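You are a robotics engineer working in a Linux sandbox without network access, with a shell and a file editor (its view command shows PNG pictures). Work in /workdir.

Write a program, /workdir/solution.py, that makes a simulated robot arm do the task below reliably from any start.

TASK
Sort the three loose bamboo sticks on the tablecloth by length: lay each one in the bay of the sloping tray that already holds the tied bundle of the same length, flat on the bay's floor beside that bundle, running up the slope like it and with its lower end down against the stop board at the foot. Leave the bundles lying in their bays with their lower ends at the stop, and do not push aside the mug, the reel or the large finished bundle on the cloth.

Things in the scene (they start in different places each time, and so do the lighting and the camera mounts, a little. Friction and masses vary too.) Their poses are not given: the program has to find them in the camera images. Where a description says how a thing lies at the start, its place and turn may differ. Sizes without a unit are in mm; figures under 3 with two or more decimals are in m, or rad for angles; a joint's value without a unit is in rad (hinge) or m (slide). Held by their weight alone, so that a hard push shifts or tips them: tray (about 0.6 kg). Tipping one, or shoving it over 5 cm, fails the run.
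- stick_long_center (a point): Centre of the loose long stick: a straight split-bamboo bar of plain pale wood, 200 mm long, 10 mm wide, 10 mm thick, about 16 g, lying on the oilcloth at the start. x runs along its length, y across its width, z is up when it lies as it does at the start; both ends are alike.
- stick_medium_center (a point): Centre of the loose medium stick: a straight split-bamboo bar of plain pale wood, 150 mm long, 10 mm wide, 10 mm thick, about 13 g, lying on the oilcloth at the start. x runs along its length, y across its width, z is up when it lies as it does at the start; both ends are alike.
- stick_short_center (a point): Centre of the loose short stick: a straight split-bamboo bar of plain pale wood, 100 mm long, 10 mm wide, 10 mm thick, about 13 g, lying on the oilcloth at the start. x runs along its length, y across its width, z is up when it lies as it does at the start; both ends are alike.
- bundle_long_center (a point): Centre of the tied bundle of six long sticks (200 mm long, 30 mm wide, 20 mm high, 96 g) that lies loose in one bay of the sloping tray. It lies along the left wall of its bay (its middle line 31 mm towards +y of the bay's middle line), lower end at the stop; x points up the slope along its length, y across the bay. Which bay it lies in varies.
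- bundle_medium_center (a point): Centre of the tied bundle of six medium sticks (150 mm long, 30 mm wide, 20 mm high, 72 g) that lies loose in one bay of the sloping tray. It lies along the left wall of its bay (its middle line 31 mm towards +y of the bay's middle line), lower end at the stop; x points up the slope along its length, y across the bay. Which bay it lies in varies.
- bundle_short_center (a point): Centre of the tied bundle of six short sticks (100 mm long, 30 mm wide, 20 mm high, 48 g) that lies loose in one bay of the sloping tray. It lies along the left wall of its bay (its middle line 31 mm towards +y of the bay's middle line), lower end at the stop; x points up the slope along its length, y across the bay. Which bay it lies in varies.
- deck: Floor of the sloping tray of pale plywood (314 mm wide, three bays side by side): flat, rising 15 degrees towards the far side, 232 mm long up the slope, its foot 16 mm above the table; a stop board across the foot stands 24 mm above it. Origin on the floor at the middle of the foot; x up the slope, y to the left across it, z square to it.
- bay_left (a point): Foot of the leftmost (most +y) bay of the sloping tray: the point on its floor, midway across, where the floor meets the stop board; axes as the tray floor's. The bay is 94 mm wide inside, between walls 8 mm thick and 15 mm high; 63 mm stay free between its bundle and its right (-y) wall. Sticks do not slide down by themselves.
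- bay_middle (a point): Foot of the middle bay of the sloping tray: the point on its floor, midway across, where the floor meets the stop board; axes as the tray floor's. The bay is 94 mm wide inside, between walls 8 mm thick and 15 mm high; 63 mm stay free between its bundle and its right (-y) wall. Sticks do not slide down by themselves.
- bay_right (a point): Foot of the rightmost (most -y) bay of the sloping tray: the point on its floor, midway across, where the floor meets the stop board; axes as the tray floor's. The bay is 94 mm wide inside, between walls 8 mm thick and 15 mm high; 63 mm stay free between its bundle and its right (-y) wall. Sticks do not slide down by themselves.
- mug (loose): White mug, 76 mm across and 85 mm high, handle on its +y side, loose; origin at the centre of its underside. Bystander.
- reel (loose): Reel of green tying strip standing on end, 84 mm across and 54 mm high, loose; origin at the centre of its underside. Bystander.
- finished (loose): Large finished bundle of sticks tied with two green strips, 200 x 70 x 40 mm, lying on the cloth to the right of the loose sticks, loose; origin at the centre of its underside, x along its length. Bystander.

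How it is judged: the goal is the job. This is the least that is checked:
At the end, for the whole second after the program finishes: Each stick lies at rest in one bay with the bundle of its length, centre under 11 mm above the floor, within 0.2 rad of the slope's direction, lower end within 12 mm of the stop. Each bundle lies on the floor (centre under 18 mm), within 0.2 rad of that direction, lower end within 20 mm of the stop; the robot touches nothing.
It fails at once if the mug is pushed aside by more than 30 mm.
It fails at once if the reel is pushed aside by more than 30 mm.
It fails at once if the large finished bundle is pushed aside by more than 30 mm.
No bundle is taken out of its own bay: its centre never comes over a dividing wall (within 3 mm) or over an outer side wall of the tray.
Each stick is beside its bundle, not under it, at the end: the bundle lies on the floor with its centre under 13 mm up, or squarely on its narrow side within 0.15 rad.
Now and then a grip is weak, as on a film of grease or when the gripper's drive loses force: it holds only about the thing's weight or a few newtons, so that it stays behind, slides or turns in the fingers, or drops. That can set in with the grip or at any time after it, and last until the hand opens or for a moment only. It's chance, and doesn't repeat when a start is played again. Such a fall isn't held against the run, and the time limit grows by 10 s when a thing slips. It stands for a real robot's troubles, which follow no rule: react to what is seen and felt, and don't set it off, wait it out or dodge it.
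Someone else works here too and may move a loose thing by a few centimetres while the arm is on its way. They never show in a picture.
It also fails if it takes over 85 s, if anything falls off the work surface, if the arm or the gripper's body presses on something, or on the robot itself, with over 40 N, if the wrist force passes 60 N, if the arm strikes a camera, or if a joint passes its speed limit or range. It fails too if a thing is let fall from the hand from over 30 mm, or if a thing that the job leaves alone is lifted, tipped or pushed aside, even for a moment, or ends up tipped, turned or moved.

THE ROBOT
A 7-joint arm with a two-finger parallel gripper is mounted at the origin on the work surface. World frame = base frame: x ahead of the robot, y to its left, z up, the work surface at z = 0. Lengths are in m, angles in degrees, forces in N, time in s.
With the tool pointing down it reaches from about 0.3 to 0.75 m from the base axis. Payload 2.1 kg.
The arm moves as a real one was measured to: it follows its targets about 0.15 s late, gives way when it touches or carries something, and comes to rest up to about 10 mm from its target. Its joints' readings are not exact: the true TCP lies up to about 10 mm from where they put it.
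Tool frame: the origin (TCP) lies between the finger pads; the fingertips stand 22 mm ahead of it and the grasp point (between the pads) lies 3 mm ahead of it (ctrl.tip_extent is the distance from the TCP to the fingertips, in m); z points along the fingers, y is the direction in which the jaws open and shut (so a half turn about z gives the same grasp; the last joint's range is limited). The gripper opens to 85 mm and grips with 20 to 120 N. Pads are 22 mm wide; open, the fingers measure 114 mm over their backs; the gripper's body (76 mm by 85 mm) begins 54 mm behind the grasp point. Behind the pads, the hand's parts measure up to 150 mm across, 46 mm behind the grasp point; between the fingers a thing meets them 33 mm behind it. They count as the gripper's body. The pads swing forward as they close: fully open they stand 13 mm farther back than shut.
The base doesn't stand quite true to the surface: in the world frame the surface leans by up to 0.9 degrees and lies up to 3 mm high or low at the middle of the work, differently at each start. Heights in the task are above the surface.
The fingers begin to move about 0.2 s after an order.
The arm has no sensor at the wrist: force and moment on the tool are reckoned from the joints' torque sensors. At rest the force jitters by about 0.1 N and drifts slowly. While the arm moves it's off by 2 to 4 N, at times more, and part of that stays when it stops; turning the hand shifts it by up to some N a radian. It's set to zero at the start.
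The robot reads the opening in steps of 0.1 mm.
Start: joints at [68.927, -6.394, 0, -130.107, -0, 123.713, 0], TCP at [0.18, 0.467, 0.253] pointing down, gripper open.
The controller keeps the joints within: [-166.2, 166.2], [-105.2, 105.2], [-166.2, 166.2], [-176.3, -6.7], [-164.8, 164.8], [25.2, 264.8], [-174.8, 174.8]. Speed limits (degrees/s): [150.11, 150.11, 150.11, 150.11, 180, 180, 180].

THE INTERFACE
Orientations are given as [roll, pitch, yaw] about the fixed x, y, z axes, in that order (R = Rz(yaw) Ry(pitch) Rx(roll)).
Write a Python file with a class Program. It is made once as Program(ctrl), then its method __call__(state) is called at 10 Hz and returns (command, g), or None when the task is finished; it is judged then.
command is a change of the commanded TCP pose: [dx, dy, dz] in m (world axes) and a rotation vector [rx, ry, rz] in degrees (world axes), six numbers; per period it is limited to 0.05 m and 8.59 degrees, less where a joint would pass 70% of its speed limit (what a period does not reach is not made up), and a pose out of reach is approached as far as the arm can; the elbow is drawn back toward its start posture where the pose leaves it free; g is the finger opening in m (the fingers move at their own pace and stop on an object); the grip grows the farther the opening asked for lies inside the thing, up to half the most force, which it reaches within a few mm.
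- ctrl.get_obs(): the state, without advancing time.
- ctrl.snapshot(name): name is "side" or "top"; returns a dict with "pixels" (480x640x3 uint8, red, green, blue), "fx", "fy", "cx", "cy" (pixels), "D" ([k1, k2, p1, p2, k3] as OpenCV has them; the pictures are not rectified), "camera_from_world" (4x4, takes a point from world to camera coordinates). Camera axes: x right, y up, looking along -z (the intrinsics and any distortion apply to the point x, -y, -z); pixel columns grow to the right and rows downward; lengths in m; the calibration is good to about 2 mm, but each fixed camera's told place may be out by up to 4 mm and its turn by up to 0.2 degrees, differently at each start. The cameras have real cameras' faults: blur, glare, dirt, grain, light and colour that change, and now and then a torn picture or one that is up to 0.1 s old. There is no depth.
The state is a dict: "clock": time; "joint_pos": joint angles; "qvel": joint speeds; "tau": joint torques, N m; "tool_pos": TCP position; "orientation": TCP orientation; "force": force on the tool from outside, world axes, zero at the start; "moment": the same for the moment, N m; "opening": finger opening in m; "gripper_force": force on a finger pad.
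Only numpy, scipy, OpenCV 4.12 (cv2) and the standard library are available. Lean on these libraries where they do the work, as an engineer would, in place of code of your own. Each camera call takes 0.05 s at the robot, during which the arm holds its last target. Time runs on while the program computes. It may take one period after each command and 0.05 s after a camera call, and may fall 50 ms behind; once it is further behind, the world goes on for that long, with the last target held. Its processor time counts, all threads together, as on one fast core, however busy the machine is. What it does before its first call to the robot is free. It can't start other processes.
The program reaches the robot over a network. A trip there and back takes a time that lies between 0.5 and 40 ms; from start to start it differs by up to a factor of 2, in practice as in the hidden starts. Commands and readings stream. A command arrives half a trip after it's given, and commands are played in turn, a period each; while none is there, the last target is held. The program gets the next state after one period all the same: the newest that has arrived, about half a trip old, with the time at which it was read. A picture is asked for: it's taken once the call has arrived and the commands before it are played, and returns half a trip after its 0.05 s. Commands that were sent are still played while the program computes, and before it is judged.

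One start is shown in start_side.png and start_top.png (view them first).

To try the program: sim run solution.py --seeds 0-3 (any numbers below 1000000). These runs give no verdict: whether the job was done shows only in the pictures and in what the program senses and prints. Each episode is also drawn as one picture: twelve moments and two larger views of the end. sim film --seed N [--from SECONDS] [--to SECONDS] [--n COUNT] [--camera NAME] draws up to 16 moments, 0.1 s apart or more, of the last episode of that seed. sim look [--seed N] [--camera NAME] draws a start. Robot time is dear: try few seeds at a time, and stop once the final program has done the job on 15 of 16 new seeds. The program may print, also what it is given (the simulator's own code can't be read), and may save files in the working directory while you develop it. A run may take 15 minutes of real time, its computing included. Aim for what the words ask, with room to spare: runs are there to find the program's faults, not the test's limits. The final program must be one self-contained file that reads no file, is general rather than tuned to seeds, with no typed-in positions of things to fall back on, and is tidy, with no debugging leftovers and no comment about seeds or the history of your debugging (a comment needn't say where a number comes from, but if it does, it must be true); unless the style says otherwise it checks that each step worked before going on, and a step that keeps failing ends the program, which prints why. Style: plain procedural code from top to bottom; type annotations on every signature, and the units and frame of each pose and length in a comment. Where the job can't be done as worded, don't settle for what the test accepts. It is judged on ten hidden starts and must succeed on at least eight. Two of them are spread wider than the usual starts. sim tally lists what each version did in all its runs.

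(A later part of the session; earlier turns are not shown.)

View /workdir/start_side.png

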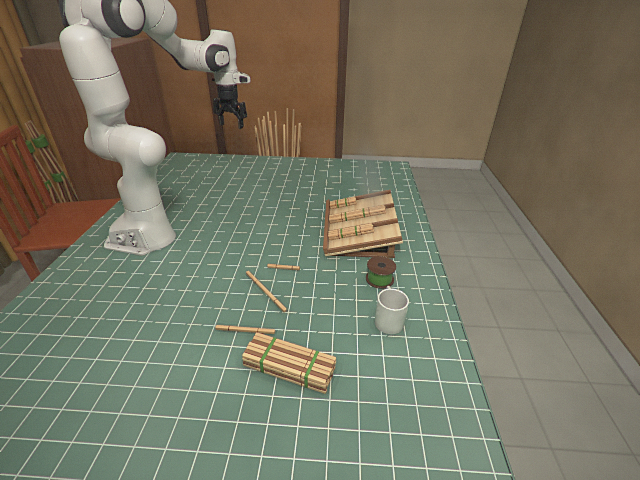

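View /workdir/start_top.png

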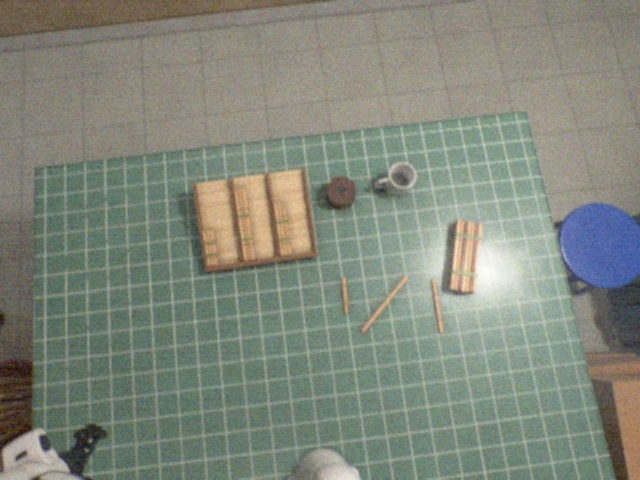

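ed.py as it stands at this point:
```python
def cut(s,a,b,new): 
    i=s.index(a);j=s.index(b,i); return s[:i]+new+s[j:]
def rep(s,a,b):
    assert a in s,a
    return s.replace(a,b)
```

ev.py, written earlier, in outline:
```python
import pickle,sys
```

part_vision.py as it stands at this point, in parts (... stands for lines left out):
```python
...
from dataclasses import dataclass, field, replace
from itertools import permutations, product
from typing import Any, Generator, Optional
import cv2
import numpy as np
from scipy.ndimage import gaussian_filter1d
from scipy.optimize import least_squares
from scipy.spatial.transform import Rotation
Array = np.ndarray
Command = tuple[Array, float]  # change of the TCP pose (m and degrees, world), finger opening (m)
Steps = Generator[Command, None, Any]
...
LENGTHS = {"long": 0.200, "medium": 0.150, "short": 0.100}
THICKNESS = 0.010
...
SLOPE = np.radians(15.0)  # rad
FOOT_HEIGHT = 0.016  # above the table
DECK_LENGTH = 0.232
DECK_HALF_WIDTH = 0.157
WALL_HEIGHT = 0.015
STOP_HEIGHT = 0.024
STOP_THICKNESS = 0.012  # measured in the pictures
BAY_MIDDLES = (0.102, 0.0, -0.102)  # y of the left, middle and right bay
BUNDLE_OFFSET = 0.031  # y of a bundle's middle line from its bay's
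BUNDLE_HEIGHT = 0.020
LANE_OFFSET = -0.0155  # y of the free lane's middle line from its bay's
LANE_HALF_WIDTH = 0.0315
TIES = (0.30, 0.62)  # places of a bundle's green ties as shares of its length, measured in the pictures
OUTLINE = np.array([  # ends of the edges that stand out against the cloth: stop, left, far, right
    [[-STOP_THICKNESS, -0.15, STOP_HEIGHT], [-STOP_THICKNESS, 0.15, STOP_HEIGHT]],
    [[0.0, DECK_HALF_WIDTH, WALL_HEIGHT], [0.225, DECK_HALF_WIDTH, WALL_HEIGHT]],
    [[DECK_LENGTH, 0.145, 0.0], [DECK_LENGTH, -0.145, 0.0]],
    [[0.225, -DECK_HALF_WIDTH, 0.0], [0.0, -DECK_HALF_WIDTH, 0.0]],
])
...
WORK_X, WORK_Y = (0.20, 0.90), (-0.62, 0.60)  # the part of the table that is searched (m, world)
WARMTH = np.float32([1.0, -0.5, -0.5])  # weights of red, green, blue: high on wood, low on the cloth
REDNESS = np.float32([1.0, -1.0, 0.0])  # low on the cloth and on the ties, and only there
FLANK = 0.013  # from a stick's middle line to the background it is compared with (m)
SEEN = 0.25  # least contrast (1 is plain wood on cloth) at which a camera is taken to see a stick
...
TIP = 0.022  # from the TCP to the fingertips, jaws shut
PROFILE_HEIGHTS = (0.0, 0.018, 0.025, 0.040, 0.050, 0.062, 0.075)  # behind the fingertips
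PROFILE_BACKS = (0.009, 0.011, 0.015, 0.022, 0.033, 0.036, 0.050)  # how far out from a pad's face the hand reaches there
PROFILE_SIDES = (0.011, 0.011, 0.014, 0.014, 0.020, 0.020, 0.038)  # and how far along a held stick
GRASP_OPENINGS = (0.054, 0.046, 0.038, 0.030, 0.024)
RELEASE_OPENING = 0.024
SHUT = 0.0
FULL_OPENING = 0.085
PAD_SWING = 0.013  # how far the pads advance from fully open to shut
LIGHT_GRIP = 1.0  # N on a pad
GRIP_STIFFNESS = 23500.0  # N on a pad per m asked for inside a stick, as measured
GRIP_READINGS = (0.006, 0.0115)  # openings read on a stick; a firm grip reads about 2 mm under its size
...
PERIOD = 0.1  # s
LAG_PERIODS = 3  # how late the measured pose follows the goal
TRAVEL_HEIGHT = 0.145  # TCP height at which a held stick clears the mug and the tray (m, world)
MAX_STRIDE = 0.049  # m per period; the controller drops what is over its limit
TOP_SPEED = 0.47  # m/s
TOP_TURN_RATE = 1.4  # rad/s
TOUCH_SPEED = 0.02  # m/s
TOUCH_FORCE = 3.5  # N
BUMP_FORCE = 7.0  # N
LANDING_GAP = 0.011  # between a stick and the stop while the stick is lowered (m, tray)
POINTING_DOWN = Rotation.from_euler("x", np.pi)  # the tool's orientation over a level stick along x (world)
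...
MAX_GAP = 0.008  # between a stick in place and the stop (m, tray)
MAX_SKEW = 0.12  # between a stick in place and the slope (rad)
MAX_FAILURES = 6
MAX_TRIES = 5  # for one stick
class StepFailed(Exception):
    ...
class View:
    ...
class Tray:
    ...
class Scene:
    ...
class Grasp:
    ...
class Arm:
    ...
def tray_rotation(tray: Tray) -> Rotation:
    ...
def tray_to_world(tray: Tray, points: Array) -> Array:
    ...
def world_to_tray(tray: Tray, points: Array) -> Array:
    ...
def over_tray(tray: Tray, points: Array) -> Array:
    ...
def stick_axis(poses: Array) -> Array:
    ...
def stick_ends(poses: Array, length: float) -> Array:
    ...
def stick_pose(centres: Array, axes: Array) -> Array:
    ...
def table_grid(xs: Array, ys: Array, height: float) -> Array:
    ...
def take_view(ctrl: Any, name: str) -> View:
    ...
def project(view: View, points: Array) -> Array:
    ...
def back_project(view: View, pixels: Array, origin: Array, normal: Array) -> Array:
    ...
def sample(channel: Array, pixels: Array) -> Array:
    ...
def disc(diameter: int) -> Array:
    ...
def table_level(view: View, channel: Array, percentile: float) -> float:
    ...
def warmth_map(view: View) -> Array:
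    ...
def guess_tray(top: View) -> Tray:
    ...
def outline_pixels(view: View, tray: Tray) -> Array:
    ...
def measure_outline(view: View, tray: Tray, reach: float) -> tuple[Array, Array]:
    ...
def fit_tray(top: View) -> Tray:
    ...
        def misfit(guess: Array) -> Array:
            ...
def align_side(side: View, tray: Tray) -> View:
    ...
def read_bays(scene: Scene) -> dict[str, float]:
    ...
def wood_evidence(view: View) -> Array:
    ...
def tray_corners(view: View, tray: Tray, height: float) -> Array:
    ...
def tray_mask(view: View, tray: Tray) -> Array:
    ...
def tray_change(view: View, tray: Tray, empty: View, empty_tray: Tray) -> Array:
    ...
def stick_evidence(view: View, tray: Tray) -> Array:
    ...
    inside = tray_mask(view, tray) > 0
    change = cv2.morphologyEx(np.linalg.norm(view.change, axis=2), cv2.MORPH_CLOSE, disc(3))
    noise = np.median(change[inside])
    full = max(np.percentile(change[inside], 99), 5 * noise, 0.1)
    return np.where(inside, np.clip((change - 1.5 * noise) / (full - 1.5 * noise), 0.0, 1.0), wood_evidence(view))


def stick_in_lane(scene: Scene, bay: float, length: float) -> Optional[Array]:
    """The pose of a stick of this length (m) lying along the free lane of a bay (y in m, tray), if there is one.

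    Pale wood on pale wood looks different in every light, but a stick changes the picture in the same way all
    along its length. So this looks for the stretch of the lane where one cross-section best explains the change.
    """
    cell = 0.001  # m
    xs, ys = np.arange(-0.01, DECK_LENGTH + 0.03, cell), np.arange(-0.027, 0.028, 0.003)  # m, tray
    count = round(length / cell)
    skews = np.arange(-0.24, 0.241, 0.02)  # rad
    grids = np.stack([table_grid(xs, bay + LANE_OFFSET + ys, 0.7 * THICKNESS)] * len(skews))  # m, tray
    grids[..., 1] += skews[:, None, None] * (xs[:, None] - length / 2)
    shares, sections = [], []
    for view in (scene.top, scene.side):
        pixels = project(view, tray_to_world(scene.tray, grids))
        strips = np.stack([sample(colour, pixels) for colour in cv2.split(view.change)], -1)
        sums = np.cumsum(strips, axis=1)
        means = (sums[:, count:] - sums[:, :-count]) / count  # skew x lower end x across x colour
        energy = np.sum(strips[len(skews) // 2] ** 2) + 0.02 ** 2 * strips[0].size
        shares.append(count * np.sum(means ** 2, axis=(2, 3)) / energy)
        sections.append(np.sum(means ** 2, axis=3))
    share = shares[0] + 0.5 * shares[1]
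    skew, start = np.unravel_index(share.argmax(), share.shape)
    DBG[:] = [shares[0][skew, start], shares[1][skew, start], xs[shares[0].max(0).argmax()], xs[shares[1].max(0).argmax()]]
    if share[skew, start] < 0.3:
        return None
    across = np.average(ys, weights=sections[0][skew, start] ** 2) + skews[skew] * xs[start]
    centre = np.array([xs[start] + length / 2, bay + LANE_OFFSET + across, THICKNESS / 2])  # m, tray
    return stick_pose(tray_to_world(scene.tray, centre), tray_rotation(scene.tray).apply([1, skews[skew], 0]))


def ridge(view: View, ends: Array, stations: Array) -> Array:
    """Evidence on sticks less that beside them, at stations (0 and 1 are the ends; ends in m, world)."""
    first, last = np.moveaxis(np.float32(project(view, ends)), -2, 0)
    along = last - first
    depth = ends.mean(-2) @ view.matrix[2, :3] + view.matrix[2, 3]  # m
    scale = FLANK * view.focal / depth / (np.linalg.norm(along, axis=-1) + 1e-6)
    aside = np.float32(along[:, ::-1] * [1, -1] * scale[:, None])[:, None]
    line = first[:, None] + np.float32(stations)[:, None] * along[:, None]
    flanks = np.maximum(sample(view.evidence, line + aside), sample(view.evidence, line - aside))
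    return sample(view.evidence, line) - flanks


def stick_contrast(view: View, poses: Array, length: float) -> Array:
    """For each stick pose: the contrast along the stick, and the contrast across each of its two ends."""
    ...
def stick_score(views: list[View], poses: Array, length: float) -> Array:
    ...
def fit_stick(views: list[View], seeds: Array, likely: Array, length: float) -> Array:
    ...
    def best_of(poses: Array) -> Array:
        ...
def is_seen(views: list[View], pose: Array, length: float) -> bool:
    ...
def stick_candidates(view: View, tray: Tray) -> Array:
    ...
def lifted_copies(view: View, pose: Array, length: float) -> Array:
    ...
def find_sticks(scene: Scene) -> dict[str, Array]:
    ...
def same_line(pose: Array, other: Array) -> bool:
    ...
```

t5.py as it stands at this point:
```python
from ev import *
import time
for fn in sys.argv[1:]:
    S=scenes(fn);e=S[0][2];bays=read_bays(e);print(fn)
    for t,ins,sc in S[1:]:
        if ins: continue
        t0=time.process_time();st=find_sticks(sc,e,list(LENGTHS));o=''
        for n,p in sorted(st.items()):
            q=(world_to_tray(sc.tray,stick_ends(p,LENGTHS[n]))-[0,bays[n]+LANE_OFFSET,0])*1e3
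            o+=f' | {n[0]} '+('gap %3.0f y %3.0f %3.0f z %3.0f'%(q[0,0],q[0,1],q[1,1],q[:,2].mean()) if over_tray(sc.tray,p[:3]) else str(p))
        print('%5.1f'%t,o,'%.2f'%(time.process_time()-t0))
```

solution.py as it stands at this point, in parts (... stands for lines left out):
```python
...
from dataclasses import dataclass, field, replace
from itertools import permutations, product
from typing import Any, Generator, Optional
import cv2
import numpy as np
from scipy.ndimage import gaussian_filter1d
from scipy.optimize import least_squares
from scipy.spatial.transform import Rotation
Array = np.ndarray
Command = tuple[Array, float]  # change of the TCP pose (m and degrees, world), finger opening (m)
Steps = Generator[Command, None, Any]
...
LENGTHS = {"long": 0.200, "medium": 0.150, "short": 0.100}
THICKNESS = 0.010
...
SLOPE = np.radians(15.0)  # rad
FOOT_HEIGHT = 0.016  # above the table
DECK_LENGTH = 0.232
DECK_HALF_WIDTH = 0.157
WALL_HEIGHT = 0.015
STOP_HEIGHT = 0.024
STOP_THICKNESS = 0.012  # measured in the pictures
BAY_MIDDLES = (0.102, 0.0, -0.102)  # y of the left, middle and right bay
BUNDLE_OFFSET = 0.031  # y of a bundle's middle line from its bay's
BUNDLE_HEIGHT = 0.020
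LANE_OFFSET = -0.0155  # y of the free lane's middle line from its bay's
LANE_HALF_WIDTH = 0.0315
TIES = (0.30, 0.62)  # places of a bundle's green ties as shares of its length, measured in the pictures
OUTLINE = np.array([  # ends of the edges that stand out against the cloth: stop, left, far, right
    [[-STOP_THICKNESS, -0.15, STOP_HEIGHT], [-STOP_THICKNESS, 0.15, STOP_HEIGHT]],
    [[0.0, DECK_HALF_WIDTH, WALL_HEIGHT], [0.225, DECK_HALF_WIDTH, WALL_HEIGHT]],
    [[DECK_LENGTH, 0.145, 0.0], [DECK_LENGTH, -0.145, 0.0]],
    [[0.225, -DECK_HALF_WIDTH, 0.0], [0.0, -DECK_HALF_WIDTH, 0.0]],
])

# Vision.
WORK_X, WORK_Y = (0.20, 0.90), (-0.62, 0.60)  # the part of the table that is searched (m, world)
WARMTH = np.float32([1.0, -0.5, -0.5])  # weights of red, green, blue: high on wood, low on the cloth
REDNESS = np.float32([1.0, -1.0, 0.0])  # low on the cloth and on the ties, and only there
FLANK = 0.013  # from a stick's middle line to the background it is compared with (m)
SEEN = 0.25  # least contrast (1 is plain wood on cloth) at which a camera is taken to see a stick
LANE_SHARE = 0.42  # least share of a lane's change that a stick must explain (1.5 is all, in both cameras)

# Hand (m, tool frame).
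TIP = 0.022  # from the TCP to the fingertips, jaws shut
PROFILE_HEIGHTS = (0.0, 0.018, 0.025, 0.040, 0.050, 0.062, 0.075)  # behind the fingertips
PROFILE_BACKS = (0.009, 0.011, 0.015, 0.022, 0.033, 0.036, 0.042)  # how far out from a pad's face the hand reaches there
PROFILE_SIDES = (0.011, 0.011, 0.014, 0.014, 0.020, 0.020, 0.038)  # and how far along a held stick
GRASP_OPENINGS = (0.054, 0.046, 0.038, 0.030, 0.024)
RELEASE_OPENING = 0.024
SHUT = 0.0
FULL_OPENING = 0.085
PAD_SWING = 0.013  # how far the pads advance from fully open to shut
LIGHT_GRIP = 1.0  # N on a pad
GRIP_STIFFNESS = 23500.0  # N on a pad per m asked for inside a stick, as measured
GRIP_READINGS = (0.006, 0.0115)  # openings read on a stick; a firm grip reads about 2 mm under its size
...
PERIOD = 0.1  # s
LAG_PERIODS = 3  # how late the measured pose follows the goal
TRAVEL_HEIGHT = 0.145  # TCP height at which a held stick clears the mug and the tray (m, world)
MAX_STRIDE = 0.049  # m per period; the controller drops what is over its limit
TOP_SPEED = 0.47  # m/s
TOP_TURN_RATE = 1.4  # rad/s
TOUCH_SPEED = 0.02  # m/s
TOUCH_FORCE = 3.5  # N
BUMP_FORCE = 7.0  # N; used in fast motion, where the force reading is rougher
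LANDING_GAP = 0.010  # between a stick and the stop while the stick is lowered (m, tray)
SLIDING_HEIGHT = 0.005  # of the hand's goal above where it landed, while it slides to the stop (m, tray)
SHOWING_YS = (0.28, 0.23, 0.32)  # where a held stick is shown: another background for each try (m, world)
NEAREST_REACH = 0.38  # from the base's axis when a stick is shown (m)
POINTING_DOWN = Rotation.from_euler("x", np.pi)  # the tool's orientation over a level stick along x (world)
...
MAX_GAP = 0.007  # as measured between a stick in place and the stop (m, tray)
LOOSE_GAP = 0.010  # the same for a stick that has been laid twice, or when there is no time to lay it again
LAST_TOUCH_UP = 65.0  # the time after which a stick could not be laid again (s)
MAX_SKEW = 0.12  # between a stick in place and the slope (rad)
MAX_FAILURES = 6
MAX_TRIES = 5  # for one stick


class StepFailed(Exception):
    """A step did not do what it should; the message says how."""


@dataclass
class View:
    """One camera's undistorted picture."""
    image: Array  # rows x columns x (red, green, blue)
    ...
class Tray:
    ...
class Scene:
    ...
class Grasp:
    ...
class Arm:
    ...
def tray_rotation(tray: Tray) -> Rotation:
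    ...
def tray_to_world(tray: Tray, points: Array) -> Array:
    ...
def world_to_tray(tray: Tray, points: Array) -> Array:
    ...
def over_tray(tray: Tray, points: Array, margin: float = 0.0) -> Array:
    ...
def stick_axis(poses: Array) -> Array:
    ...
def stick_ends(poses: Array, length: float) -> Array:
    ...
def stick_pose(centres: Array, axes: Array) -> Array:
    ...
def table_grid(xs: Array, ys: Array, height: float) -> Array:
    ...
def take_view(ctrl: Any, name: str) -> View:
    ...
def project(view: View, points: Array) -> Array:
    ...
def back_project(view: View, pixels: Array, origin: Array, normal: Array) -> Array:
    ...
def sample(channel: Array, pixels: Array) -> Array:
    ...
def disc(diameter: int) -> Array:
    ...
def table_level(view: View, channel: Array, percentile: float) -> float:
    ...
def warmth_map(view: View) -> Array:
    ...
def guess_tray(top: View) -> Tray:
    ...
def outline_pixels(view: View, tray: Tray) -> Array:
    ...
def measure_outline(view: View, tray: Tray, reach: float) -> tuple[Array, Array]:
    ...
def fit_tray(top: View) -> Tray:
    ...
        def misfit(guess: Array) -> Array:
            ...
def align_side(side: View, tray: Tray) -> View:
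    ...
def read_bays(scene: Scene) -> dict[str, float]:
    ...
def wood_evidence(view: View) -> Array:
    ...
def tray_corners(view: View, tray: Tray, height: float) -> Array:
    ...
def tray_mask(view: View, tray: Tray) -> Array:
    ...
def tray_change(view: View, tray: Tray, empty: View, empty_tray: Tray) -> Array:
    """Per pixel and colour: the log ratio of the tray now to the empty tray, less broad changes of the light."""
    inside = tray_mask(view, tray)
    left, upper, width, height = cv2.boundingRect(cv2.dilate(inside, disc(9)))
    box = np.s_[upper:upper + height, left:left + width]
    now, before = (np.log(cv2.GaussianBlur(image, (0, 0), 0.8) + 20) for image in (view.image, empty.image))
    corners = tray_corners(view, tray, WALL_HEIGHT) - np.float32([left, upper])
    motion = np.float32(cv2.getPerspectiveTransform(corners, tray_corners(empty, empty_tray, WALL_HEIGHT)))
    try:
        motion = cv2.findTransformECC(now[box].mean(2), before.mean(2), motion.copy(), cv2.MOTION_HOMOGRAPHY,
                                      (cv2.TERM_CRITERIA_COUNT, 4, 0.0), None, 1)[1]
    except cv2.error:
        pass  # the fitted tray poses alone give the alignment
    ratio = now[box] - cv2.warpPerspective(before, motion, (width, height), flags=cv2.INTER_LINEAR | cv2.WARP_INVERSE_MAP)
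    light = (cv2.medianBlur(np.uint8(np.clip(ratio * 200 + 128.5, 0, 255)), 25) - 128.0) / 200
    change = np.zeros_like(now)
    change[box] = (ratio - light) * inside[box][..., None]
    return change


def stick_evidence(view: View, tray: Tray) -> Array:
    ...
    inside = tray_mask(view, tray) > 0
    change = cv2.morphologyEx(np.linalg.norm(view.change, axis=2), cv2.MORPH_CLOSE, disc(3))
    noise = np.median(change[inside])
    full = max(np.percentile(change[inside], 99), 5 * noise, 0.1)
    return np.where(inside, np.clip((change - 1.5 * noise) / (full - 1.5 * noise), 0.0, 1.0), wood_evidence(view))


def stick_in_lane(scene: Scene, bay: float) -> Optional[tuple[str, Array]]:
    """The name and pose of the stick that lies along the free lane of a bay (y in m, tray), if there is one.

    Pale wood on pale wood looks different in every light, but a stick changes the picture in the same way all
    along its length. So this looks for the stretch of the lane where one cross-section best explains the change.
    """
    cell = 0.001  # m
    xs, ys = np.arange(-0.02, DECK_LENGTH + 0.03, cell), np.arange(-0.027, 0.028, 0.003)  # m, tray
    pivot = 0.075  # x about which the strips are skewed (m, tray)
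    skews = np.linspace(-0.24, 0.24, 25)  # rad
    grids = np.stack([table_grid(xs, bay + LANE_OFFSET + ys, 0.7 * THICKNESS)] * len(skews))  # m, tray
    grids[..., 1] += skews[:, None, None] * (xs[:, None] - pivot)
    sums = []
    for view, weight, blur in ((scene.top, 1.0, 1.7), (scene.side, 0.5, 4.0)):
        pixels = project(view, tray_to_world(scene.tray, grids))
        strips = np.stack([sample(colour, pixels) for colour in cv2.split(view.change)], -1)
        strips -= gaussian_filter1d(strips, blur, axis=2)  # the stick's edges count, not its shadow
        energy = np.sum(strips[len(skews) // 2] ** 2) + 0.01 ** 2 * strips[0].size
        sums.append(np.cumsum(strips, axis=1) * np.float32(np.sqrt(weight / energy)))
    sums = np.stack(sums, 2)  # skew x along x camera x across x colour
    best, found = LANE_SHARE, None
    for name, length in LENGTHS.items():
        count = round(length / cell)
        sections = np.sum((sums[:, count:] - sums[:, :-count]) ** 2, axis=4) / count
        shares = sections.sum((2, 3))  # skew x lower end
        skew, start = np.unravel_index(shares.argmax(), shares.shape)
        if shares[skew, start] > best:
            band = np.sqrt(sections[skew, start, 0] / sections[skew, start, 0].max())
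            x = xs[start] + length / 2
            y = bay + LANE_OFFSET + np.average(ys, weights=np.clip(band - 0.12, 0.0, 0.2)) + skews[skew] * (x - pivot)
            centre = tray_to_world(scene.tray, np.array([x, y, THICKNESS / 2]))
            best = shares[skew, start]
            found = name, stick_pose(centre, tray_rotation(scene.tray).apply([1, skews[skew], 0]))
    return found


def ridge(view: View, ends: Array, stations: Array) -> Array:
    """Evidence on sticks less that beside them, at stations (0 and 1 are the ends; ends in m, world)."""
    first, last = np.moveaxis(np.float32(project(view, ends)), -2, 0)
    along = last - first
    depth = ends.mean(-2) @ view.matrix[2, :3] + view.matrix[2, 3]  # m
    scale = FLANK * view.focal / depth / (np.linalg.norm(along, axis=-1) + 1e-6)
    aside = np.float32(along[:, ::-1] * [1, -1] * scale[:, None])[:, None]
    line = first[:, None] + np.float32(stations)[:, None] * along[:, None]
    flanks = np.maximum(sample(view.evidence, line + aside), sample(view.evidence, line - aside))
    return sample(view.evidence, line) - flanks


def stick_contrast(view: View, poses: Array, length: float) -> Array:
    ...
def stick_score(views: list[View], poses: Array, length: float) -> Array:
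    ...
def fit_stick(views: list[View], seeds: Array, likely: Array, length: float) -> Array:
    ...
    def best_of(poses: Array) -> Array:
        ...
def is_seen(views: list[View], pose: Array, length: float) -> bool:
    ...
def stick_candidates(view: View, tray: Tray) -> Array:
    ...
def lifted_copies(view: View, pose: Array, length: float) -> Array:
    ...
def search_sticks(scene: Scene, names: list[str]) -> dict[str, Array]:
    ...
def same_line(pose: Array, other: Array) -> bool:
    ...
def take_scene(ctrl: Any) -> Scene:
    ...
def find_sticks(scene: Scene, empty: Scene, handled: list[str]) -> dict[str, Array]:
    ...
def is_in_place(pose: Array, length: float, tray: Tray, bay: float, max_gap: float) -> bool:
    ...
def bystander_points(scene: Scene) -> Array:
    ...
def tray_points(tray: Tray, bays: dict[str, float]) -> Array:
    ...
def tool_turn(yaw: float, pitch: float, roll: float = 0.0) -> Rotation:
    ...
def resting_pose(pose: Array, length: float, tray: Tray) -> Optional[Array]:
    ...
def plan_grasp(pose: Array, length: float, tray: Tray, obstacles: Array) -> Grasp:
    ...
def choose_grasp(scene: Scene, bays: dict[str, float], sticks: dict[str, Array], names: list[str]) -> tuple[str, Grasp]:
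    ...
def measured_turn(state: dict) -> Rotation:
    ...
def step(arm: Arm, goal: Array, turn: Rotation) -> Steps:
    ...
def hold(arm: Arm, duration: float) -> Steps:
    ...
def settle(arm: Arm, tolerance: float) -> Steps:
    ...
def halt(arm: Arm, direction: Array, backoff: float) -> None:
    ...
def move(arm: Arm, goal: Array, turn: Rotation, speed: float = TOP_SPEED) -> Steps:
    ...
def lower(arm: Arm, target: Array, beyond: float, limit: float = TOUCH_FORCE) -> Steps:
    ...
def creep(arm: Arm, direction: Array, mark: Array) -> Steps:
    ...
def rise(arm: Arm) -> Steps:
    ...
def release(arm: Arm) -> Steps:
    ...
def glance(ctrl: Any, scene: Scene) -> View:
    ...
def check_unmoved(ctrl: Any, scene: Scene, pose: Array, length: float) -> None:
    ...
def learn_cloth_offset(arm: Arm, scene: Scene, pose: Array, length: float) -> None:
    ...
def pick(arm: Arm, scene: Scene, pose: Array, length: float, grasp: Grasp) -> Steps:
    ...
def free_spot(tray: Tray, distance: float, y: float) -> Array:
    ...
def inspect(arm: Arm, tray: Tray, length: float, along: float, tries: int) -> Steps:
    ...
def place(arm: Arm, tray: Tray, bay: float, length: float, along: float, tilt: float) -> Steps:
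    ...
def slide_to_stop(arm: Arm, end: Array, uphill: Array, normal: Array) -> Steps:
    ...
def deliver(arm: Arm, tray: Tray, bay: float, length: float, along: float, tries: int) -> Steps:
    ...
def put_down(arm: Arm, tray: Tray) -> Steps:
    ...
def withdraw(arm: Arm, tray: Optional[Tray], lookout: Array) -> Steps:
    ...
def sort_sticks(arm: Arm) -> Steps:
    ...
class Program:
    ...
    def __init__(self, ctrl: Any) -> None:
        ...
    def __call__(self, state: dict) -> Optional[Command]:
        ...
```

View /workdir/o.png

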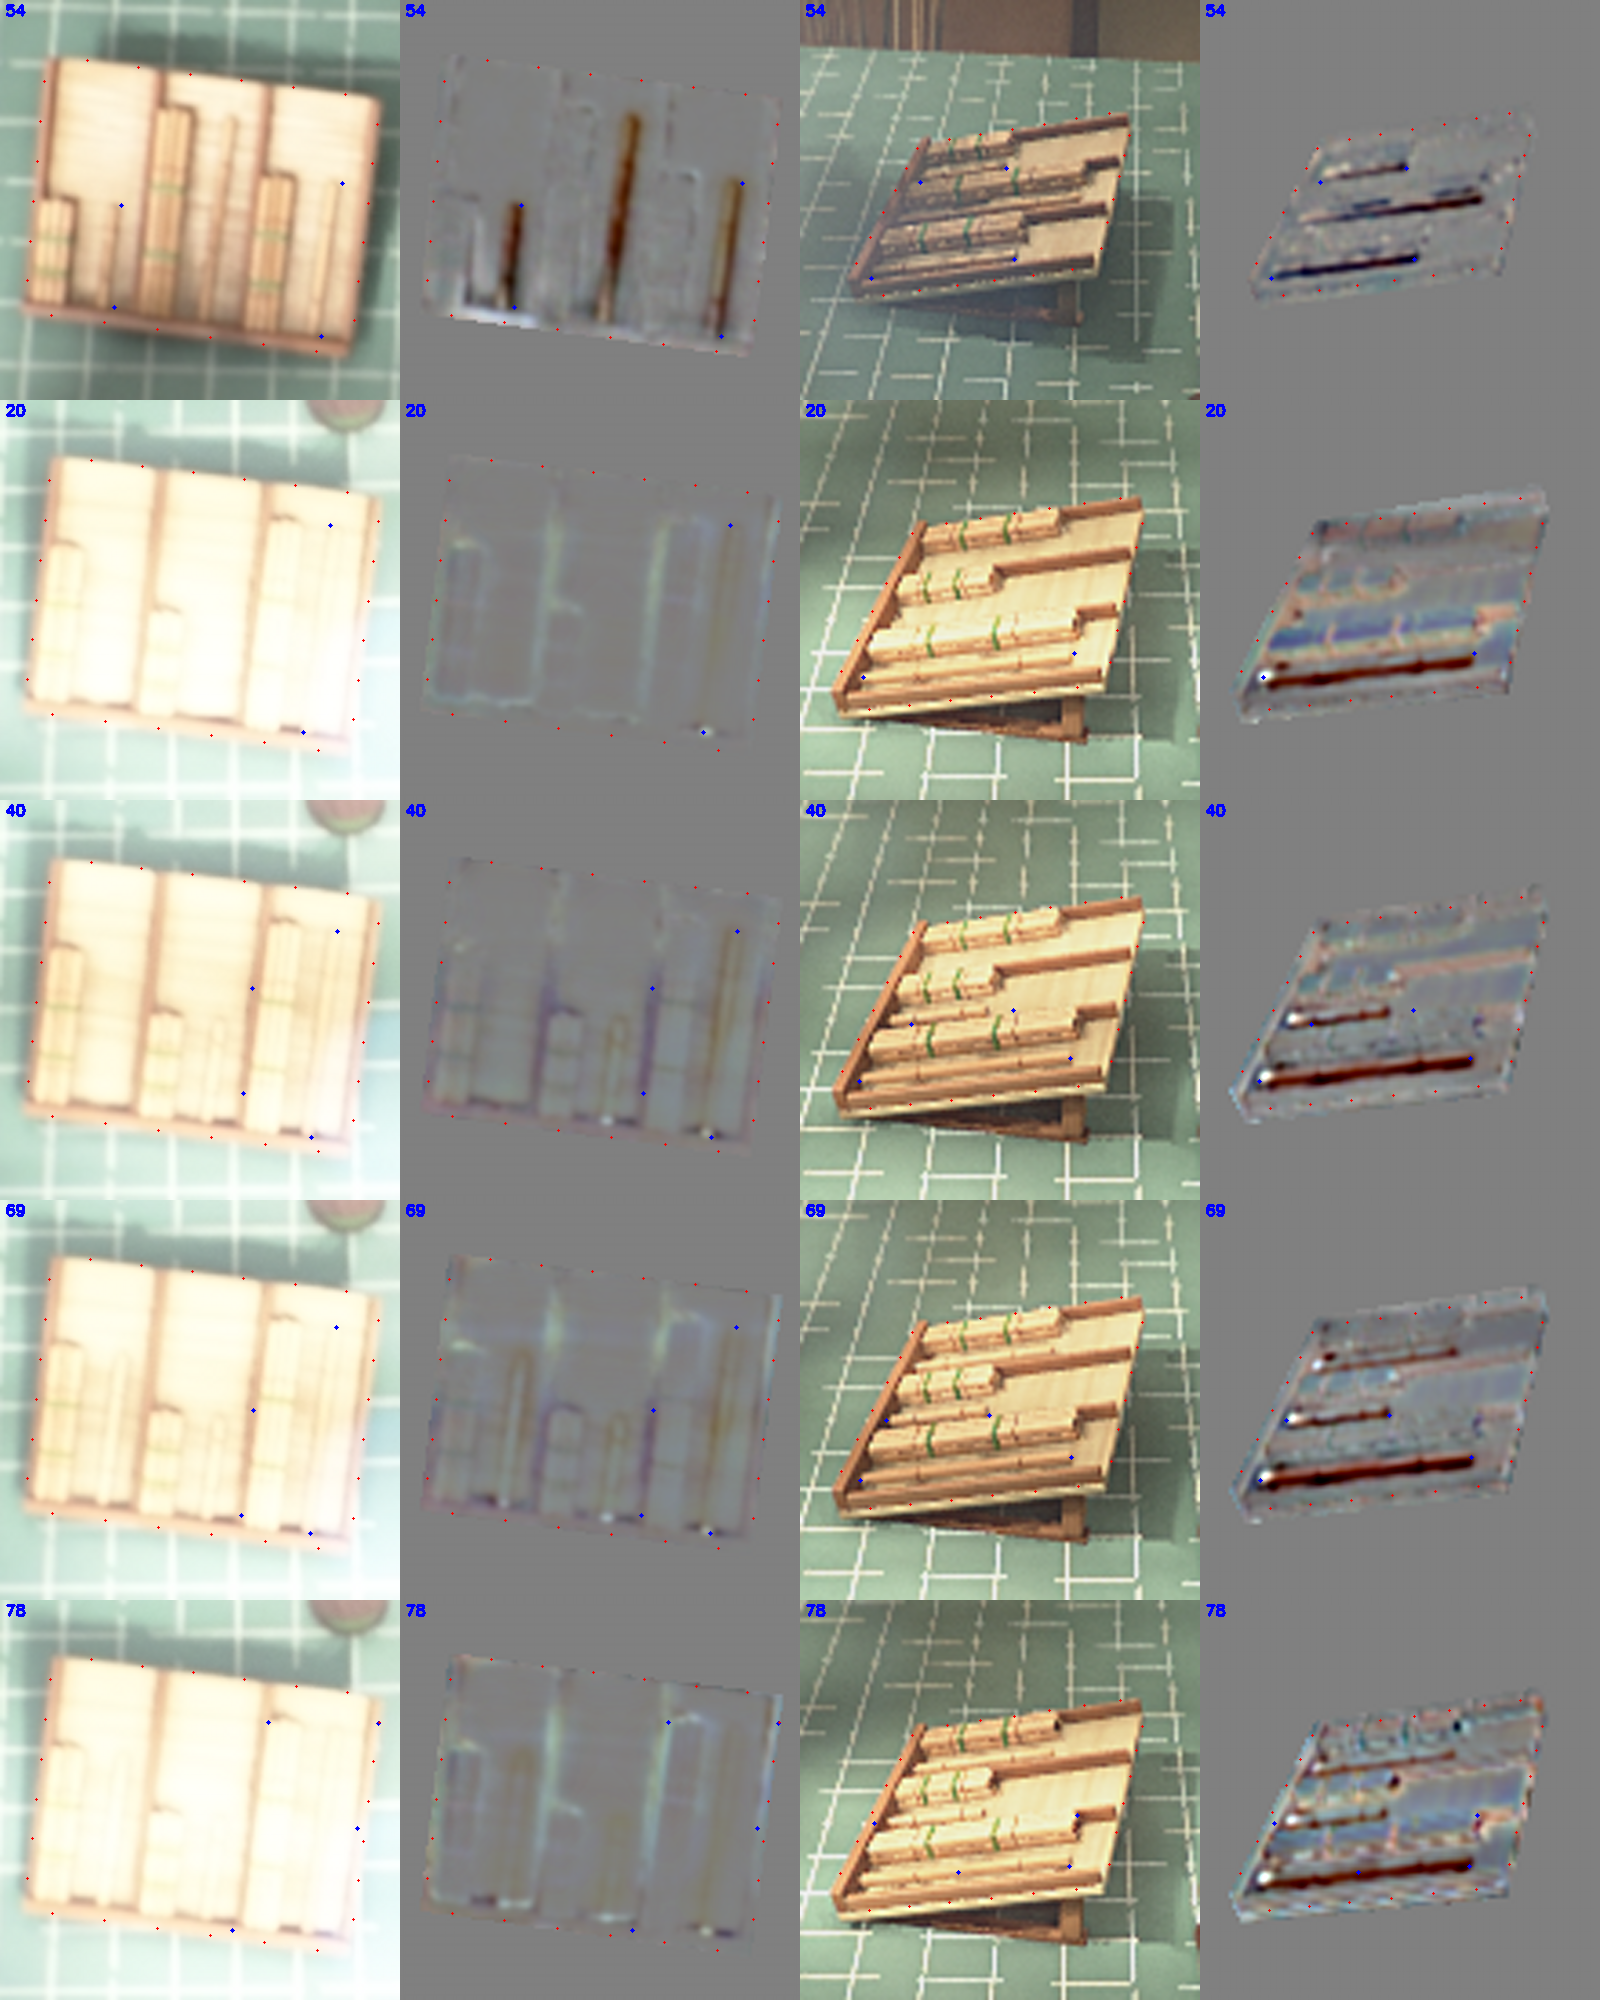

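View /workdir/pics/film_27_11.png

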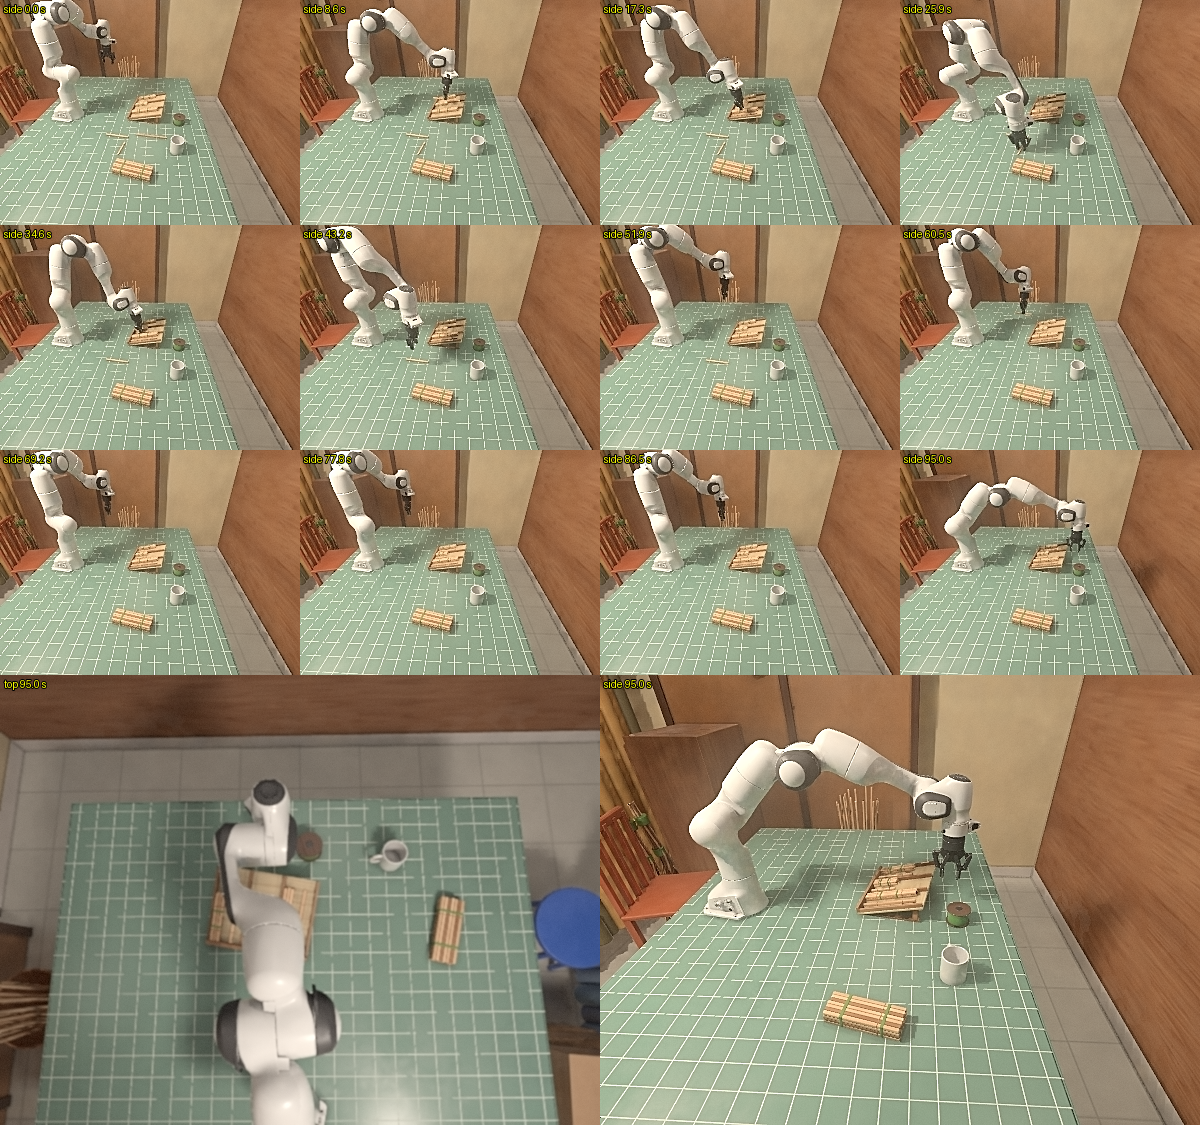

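```bash
cd /workdir; python3 - <<'E'
from ed import *
s=open('solution.py').read()
s=cut(s,"    ratio = now[box] - cv2.warp","    light = (","""    now = now[box]
    before = cv2.warpPerspective(before, motion, (width, height), flags=cv2.INTER_LINEAR | cv2.WARP_INVERSE_MAP)
    on_tray = inside[box] > 0
    ratio = np.dstack([new - np.polynomial.Polynomial.fit(old[on_tray], new[on_tray], 3)(old)  # takes out the exposure
                       for new, old in zip(cv2.split(now), cv2.split(before))])
""").replace("change = np.zeros_like(now)\n    change[box] = (ratio - light) * inside[box][..., None]","change = np.zeros_like(view.image)\n    change[box] = (ratio - light) * on_tray[..., None]")
s=cut(s,'def stick_in_lane(','def ridge(','''def stick_in_lane(scene: Scene, bay: float, length: float) -> Optional[Array]:
    """The pose of a stick of this length (m) along the free lane of a bay (y in m, tray), if one shows there.

    Pale wood on pale wood looks different in every light, but a stick changes the picture in much the same way
    all along its length. So this looks for one cross-section that explains the lane's change, and for where it ends.
    """
    cell = 0.001  # m
    xs, ys = np.arange(-0.02, DECK_LENGTH + 0.04, cell), np.arange(-0.027, 0.028, 0.003)  # m, tray
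    skews = np.linspace(-0.24, 0.24, 25)  # rad
    grids = np.stack([table_grid(xs, bay + LANE_OFFSET + ys, 0.7 * THICKNESS)] * len(skews))  # m, tray
    grids[..., 1] += skews[:, None, None] * (xs[:, None] - length / 2)
    count, inner, outer = round(length / cell), 60, 15  # cells: the stick, its upper end, the floor above that
    tops = np.arange(count, len(xs) - outer)
    shares, endings, sections = [], [], []  # per camera: skew x upper end (x across)
    for view, blur in ((scene.top, 1.7), (scene.side, 4.0)):
        pixels = project(view, tray_to_world(scene.tray, grids))
        strips = np.stack([sample(colour, pixels) for colour in cv2.split(view.change)], -1)
        strips -= gaussian_filter1d(strips, blur, axis=2)  # the stick's edges count, not its shadow
        energy = (np.sum(strips[len(skews) // 2] ** 2) + 0.003 ** 2 * strips[0].size) / count
        sums = np.cumsum(strips, axis=1)
        whole, end, floor = ((sums[:, tops] - sums[:, tops - span]) / span for span in (count, inner, -outer))
        sections.append(np.sum(whole ** 2, axis=3) / energy)
        shares.append(sections[-1].sum(2))
        ending = np.sum(end * (end - floor), axis=(2, 3))
        endings.append(ending / (ending.max() + 1e-9))
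    shares = np.array(shares)
    weights = shares.max(axis=(1, 2))[:, None, None] ** 3  # the camera with the clearer picture prevails
    fit = np.sum(weights * (shares + 0.5 * np.array(endings)), axis=0)
    skew, top = np.unravel_index(fit.argmax(), fit.shape)
    DBG[:] = [*shares[:, skew, top], *np.array(endings)[:, skew, top]]
    if shares[:, skew, top].max() < LANE_SHARE:
        return None
    x = xs[tops[top]] - length / 2
    band = np.clip(np.sqrt(sections[0][skew, top]) - 0.04, 1e-4, 0.08)
    y = bay + LANE_OFFSET + np.average(ys, weights=band) + skews[skew] * (x - length / 2)
    centre = tray_to_world(scene.tray, np.array([x, y, THICKNESS / 2]))
    return stick_pose(centre, tray_rotation(scene.tray).apply([1, skews[skew], 0]))


''')
s=s.replace("class StepFailed","DBG=[]\nclass StepFailed",1)
open('solution.py','w').write(s)
E
cat > t7.py <<'E'
from ev import *
import glob
for fn in sys.argv[1:]:
    S=scenes(fn);e=S[0][2];bays=read_bays(e);print(fn)
    looks=[x for x in S[1:] if not x[1]]
    for k,(t,ins,sc) in enumerate(looks[:6]):
        if k and t-looks[k-1][0]<2: continue
        for v,ev in ((sc.top,e.top),(sc.side,e.side)): v.change=tray_change(v,sc.tray,ev,e.tray); v.evidence=stick_evidence(v,sc.tray)
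        o=''
        for n,L in LENGTHS.items():
            p=stick_in_lane(sc,bays[n],L)
            o+=f' | {n[0]} '+'%.2f %.2f %4.1f %4.1f'%tuple(DBG)
            if p is not None:
                q=(world_to_tray(sc.tray,stick_ends(p,L))-[0,bays[n]+LANE_OFFSET,0])*1e3
                o+=' gap %3.0f y %3.0f %3.0f'%(q[0,0],q[0,1],q[1,1])
            else: o+=' '*18
        print('%5.1f'%t,o)
E
sed -i 's/^LANE_SHARE = 0.42 /LANE_SHARE = 0.35 /' solution.py; python3 t7.py data/r_* data/old/r_*
python3 - <<'E'
import pickle,glob,numpy as np
for fn in glob.glob('/workdir/data/r_*'):
    log,_=pickle.load(open(fn,'rb'));F=np.array([l[1]['force'][2] for l in log]);i=np.argsort(-F)[:3]
    print(fn,[(log[k][0][-22:],round(log[k][1]['clock'],1),round(F[k],1)) for k in i])
E
```

```text
data/r_415_170.pkl
 18.5  | l 0.72 0.92  1.0  0.9 gap   2 y   5  -3 | m 0.26 0.42  0.7  0.7 gap  23 y   0  -6 | s 0.10 0.13  1.0  0.6                  
 28.4  | l 0.73 0.92  1.0  0.8 gap   1 y   5  -3 | m 0.27 0.42  0.6  0.6 gap  28 y   1  -5 | s 0.11 0.13  1.0  0.6                  
 46.1  | l 0.75 0.88  1.0  0.9 gap   1 y   4  -4 | m 0.73 0.89  1.0  0.9 gap   0 y   1  -5 | s 0.13 0.26  0.8  0.6                  
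 64.5  | l 0.74 0.88  1.0  0.9 gap   1 y   5  -3 | m 0.72 0.88  1.0  0.9 gap   0 y   3  -3 | s 0.67 0.78  1.0  0.8 gap  -1 y   2  -2
data/r_433_258.pkl
 17.8  | l 0.08 0.29  0.2  1.0                   | m 0.84 0.91  1.0  0.8 gap   1 y  -6  -9 | s 0.15 0.48  0.1  0.8 gap   0 y   4  -2
 36.9  | l 0.25 0.32  0.6  0.8                   | m 0.83 0.91  1.0  0.9 gap   2 y  -4  -7 | s 0.70 0.73  1.0  1.0 gap   1 y  -7  -7
 54.0  | l 0.69 0.78  1.0  0.9 gap   3 y   0  -8 | m 0.81 0.89  0.9  0.8 gap   2 y  -4  -7 | s 0.72 0.71  1.0  1.0 gap   2 y  -6  -6
data/r_443_100.pkl
 19.5  | l 0.13 0.69  0.2  1.0 gap   1 y   5   5 | m 0.02 0.55  0.0  0.8 gap  80 y  -6  -0 | s 0.10 0.19  0.2  1.0                  
 39.8  | l 0.37 0.79  0.9  0.9 gap  -1 y  -3  -3 | m 0.06 0.35  0.4  0.9                   | s 0.29 0.59  0.7  0.9 gap   3 y  -5  -3
 50.5  | l 0.30 0.78  0.8  1.0 gap   0 y  -3  -3 | m 0.01 0.41  0.1  0.9 gap  89 y -25 -22 | s 0.26 0.60  0.6  0.9 gap   3 y  -6  -4
 69.1  | l 0.40 0.78  0.3  0.9 gap   0 y  -4  -4 | m 0.38 0.51  0.6  0.6 gap   3 y  -5  -8 | s 0.31 0.60  0.6  1.0 gap   4 y  -3  -3
 77.6  | l 0.15 0.62 -0.0  0.9 gap   1 y  -4  -4 | m 0.15 0.51  0.3  0.6 gap   6 y  -6 -12 | s 0.06 0.44  0.0  0.9 gap   1 y  -4  -4
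data/r_476_230.pkl
 17.8  | l 0.04 0.19  0.7  1.0                   | m 0.02 0.13  0.4  1.0                   | s 0.82 0.90  1.0  0.9 gap  -2 y -11 -11
 36.0  | l 0.10 0.36  0.7  1.0 gap  31 y   9 -11 | m 0.86 0.87  1.0  0.9 gap  -1 y  -9 -12 | s 0.81 0.90  1.0  0.9 gap  -2 y  -8  -8
 54.6  | l 0.90 0.78  1.0  0.9 gap  -2 y  -3 -11 | m 0.87 0.84  1.0  0.9 gap  -1 y  -6  -9 | s 0.81 0.89  1.0  0.9 gap  -2 y  -8  -8
data/r_482_178.pkl
 17.8  | l 0.03 0.39  0.7  0.9 gap  30 y  -2 -30 | m 0.11 0.52  0.2  0.8 gap  77 y -18 -15 | s 0.86 0.80  0.9  0.8 gap   0 y   1  -1
 28.6  | l 0.03 0.30  0.7  0.7                   | m 0.12 0.46  0.6  0.5 gap  29 y -18 -15 | s 0.87 0.81  1.0  0.8 gap   0 y   1  -1
 47.5  | l 0.24 0.65  0.4  1.0 gap  31 y  -1  -5 | m 0.84 0.79  1.0  1.0 gap   0 y   6   3 | s 0.86 0.73  1.0  0.8 gap  -1 y   1  -1
 66.8  | l 0.74 0.63  0.9  1.0 gap   0 y   2  -2 | m 0.84 0.81  1.0  1.0 gap   0 y   6   3 | s 0.82 0.71  1.0  0.9 gap  -1 y   3   1
data/r_494_242.pkl
 19.0  | l 0.03 0.47  0.2  0.9 gap  31 y  -4 -24 | m 0.01 0.33  0.1  0.8                   | s 0.82 0.93  1.0  1.0 gap  -2 y  -4  -6
 37.2  | l 0.05 0.66  0.2  1.0 gap  29 y   5 -15 | m 0.79 0.91  1.0  1.0 gap  -2 y  -4  -7 | s 0.80 0.92  1.0  1.0 gap  -2 y  -2  -4
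 56.0  | l 0.87 0.73  1.0  0.9 gap  -2 y  -6  -6 | m 0.78 0.90  1.0  1.0 gap  -2 y  -3  -6 | s 0.81 0.92  1.0  1.0 gap  -2 y  -1  -3
data/old/r_430_269.pkl
 18.8  | l 0.04 0.14  1.0  0.6                   | m 0.78 0.48  1.0  0.9 gap   1 y  -4  -7 | s 0.18 0.04  1.0  0.1                  
 38.2  | l 0.75 0.55  1.0  0.8 gap   2 y  -1  -5 | m 0.74 0.46  1.0  0.9 gap   1 y  -3  -6 | s 0.53 0.16  1.0  0.2 gap 134 y -23 -37
 55.7  | l 0.76 0.55  1.0  0.7 gap   3 y  -0  -4 | m 0.75 0.44  1.0  0.7 gap   1 y  -2  -5 | s 0.53 0.52  1.0  0.6 gap   2 y  -5 -11
data/old/r_433_266.pkl
 17.1  | l 0.01 0.17  0.2  1.0                   | m 0.89 0.78  0.9  0.9 gap  -2 y  -5  -8 | s 0.01 0.15  0.0  1.0                  
 36.5  | l 0.91 0.81  1.0  0.9 gap  -2 y  -6 -10 | m 0.88 0.76  0.9  0.9 gap  -2 y  -3  -6 | s 0.02 0.26  0.3  1.0                  
 56.0  | l 0.92 0.74  1.0  0.9 gap  -3 y  -6 -10 | m 0.88 0.77  0.9  0.9 gap  -3 y  -2  -5 | s 0.89 0.84  1.0  0.9 gap  -2 y -10 -12
data/old/r_438_270.pkl
 16.6  | l 0.01 0.05  0.3  1.0                   | m 0.01 0.02  0.5  1.0                   | s 0.01 0.16  0.3  1.0                  
 26.6  | l 0.01 0.14  0.5  1.0                   | m 0.00 0.02  0.2  1.0                   | s 0.00 0.05  0.4  1.0                  
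 45.9  | l 0.92 0.88  1.0  1.0 gap  -2 y -11 -11 | m 0.05 0.22  0.2  1.0                   | s 0.12 0.45  0.6  1.0 gap 129 y -25 -43
 65.8  | l 0.92 0.88  1.0  1.0 gap  -2 y -11 -11 | m 0.93 0.89  1.0  1.0 gap  -1 y  -4  -7 | s 0.19 0.32  0.5  0.9                  
 81.7  | l 0.92 0.87  1.0  1.0 gap  -2 y -11 -11 | m 0.93 0.89  1.0  1.0 gap  -1 y  -5  -8 | s 0.91 0.52  1.0  1.0 gap   0 y -11 -11
data/old/r_472_137.pkl
 18.9  | l 0.01 0.07  0.1  1.0                   | m 0.07 0.02  0.8  0.6                   | s 0.88 0.89  1.0  1.0 gap  -1 y -10 -10
 39.2  | l 0.83 0.90  0.9  0.9 gap  -2 y  -2  -6 | m 0.30 0.44  0.5  0.5 gap  -5 y   1  10 | s 0.87 0.87  1.0  1.0 gap  -2 y  -6  -6
 58.7  | l 0.82 0.89  0.9  0.9 gap  -2 y  -1  -5 | m 0.82 0.90  1.0  1.0 gap  -2 y  -1  -4 | s 0.85 0.84  1.0  1.0 gap  -2 y  -2  -2
data/old/r_503_179.pkl
 18.7  | l 0.03 0.37  0.1  1.0 gap  26 y  12 -11 | m 0.65 0.89  1.0  0.9 gap  -2 y   1  -5 | s 0.02 0.41  0.3  1.0 gap 129 y -24 -47
 38.1  | l 0.70 0.65  1.0  0.7 gap  -2 y  -5  -9 | m 0.66 0.90  1.0  0.8 gap  -2 y   0  -6 | s 0.02 0.72  0.4  1.0 gap 130 y -31 -54
 56.6  | l 0.67 0.65  1.0  0.7 gap  -2 y  -4  -8 | m 0.63 0.89  1.0  0.9 gap  -1 y   1  -5 | s 0.63 0.87  1.0  1.0 gap   1 y   1  -1
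data/old/r_511_260.pkl
 24.3  | l 0.85 0.66  1.0  0.7 gap   6 y  -6  -6 | m 0.01 0.11  0.1  1.0                   | s 0.03 0.26  0.3  1.0                  
 47.6  | l 0.84 0.64  1.0  0.7 gap   6 y  -3  -3 | m 0.89 0.74  1.0  0.9 gap   1 y   0  -3 | s 0.23 0.54  0.7  0.9 gap  -1 y   2   8
 57.4  | l 0.83 0.63  1.0  0.8 gap   6 y  -3  -3 | m 0.89 0.74  1.0  1.0 gap   2 y  -0  -3 | s 0.19 0.55  0.4  0.9 gap  -2 y   0   8
 66.6  | l 0.85 0.72  0.9  0.6 gap   6 y  -2  -6 | m 0.91 0.74  1.0  0.9 gap   1 y  -1  -1 | s 0.23 0.35  0.6  0.8 gap  -1 y   4  10
 75.7  | l 0.79 0.61  0.9  0.6 gap   7 y  -2  -6 | m 0.87 0.66  1.0  0.9 gap   0 y  -2  -5 | s 0.10 0.27  0.3  1.0                  
data/old/r_519_278.pkl
 18.5  | l 0.55 0.64  1.0  0.6 gap   0 y  -4  -8 | m 0.03 0.33  0.4  0.9                   | s 0.08 0.23  0.6  1.0                  
 36.4  | l 0.55 0.62  0.9  0.6 gap  -1 y  -3  -7 | m 0.03 0.46  0.4  0.9 gap  86 y -16 -28 | s 0.59 0.76  1.0  1.0 gap   2 y  -4  -6
 55.7  | l 0.60 0.66  1.0  0.6 gap  -2 y  -0  -4 | m 0.46 0.76  1.0  0.9 gap   0 y   1  -5 | s 0.61 0.74  1.0  1.0 gap   2 y  -3  -7
data/old/r_584_161.pkl
 18.4  | l 0.03 0.05  0.9  1.0                   | m 0.07 0.22  0.4  1.0                   | s 0.90 0.83  1.0  1.0 gap  -1 y  -9 -11
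 38.1  | l 0.16 0.31  0.7  0.9                   | m 0.89 0.92  1.0  0.8 gap  -1 y -11 -11 | s 0.89 0.82  1.0  1.0 gap  -1 y  -7  -9
 58.5  | l 0.91 0.90  1.0  0.8 gap  -2 y -10 -10 | m 0.87 0.91  1.0  0.7 gap  -2 y  -7  -7 | s 0.87 0.81  1.0  1.0 gap  -2 y  -4  -6
/workdir/data/r_476_230.pkl [('pick/hold', 23.0, np.float64(16.7)), ('pick/hold', 5.0, np.float64(16.0)), ('pick/hold', 5.1, np.float64(14.3))]
/workdir/data/r_443_100.pkl [('pick/hold', 56.0, np.float64(15.8)), ('pick/hold', 56.1, np.float64(14.0)), ('pick/hold', 45.5, np.float64(13.6))]
/workdir/data/r_494_242.pkl [('pick/hold', 24.7, np.float64(13.1)), ('pick/hold', 24.4, np.float64(9.4)), ('pick/hold', 42.8, np.float64(8.9))]
/workdir/data/r_482_178.pkl [('pick/hold', 5.2, np.float64(15.9)), ('pick/hold', 5.3, np.float64(15.3)), ('pick/hold', 34.1, np.float64(12.7))]
/workdir/data/r_415_170.pkl [('pick/hold', 23.8, np.float64(15.2)), ('pick/hold', 33.8, np.float64(14.9)), ('pick/hold', 33.5, np.float64(14.3))]
/workdir/data/r_433_258.pkl [('pick/hold', 5.1, np.float64(11.5)), ('pick/hold', 41.7, np.float64(10.9)), ('pick/hold', 5.0, np.float64(10.8))]
```

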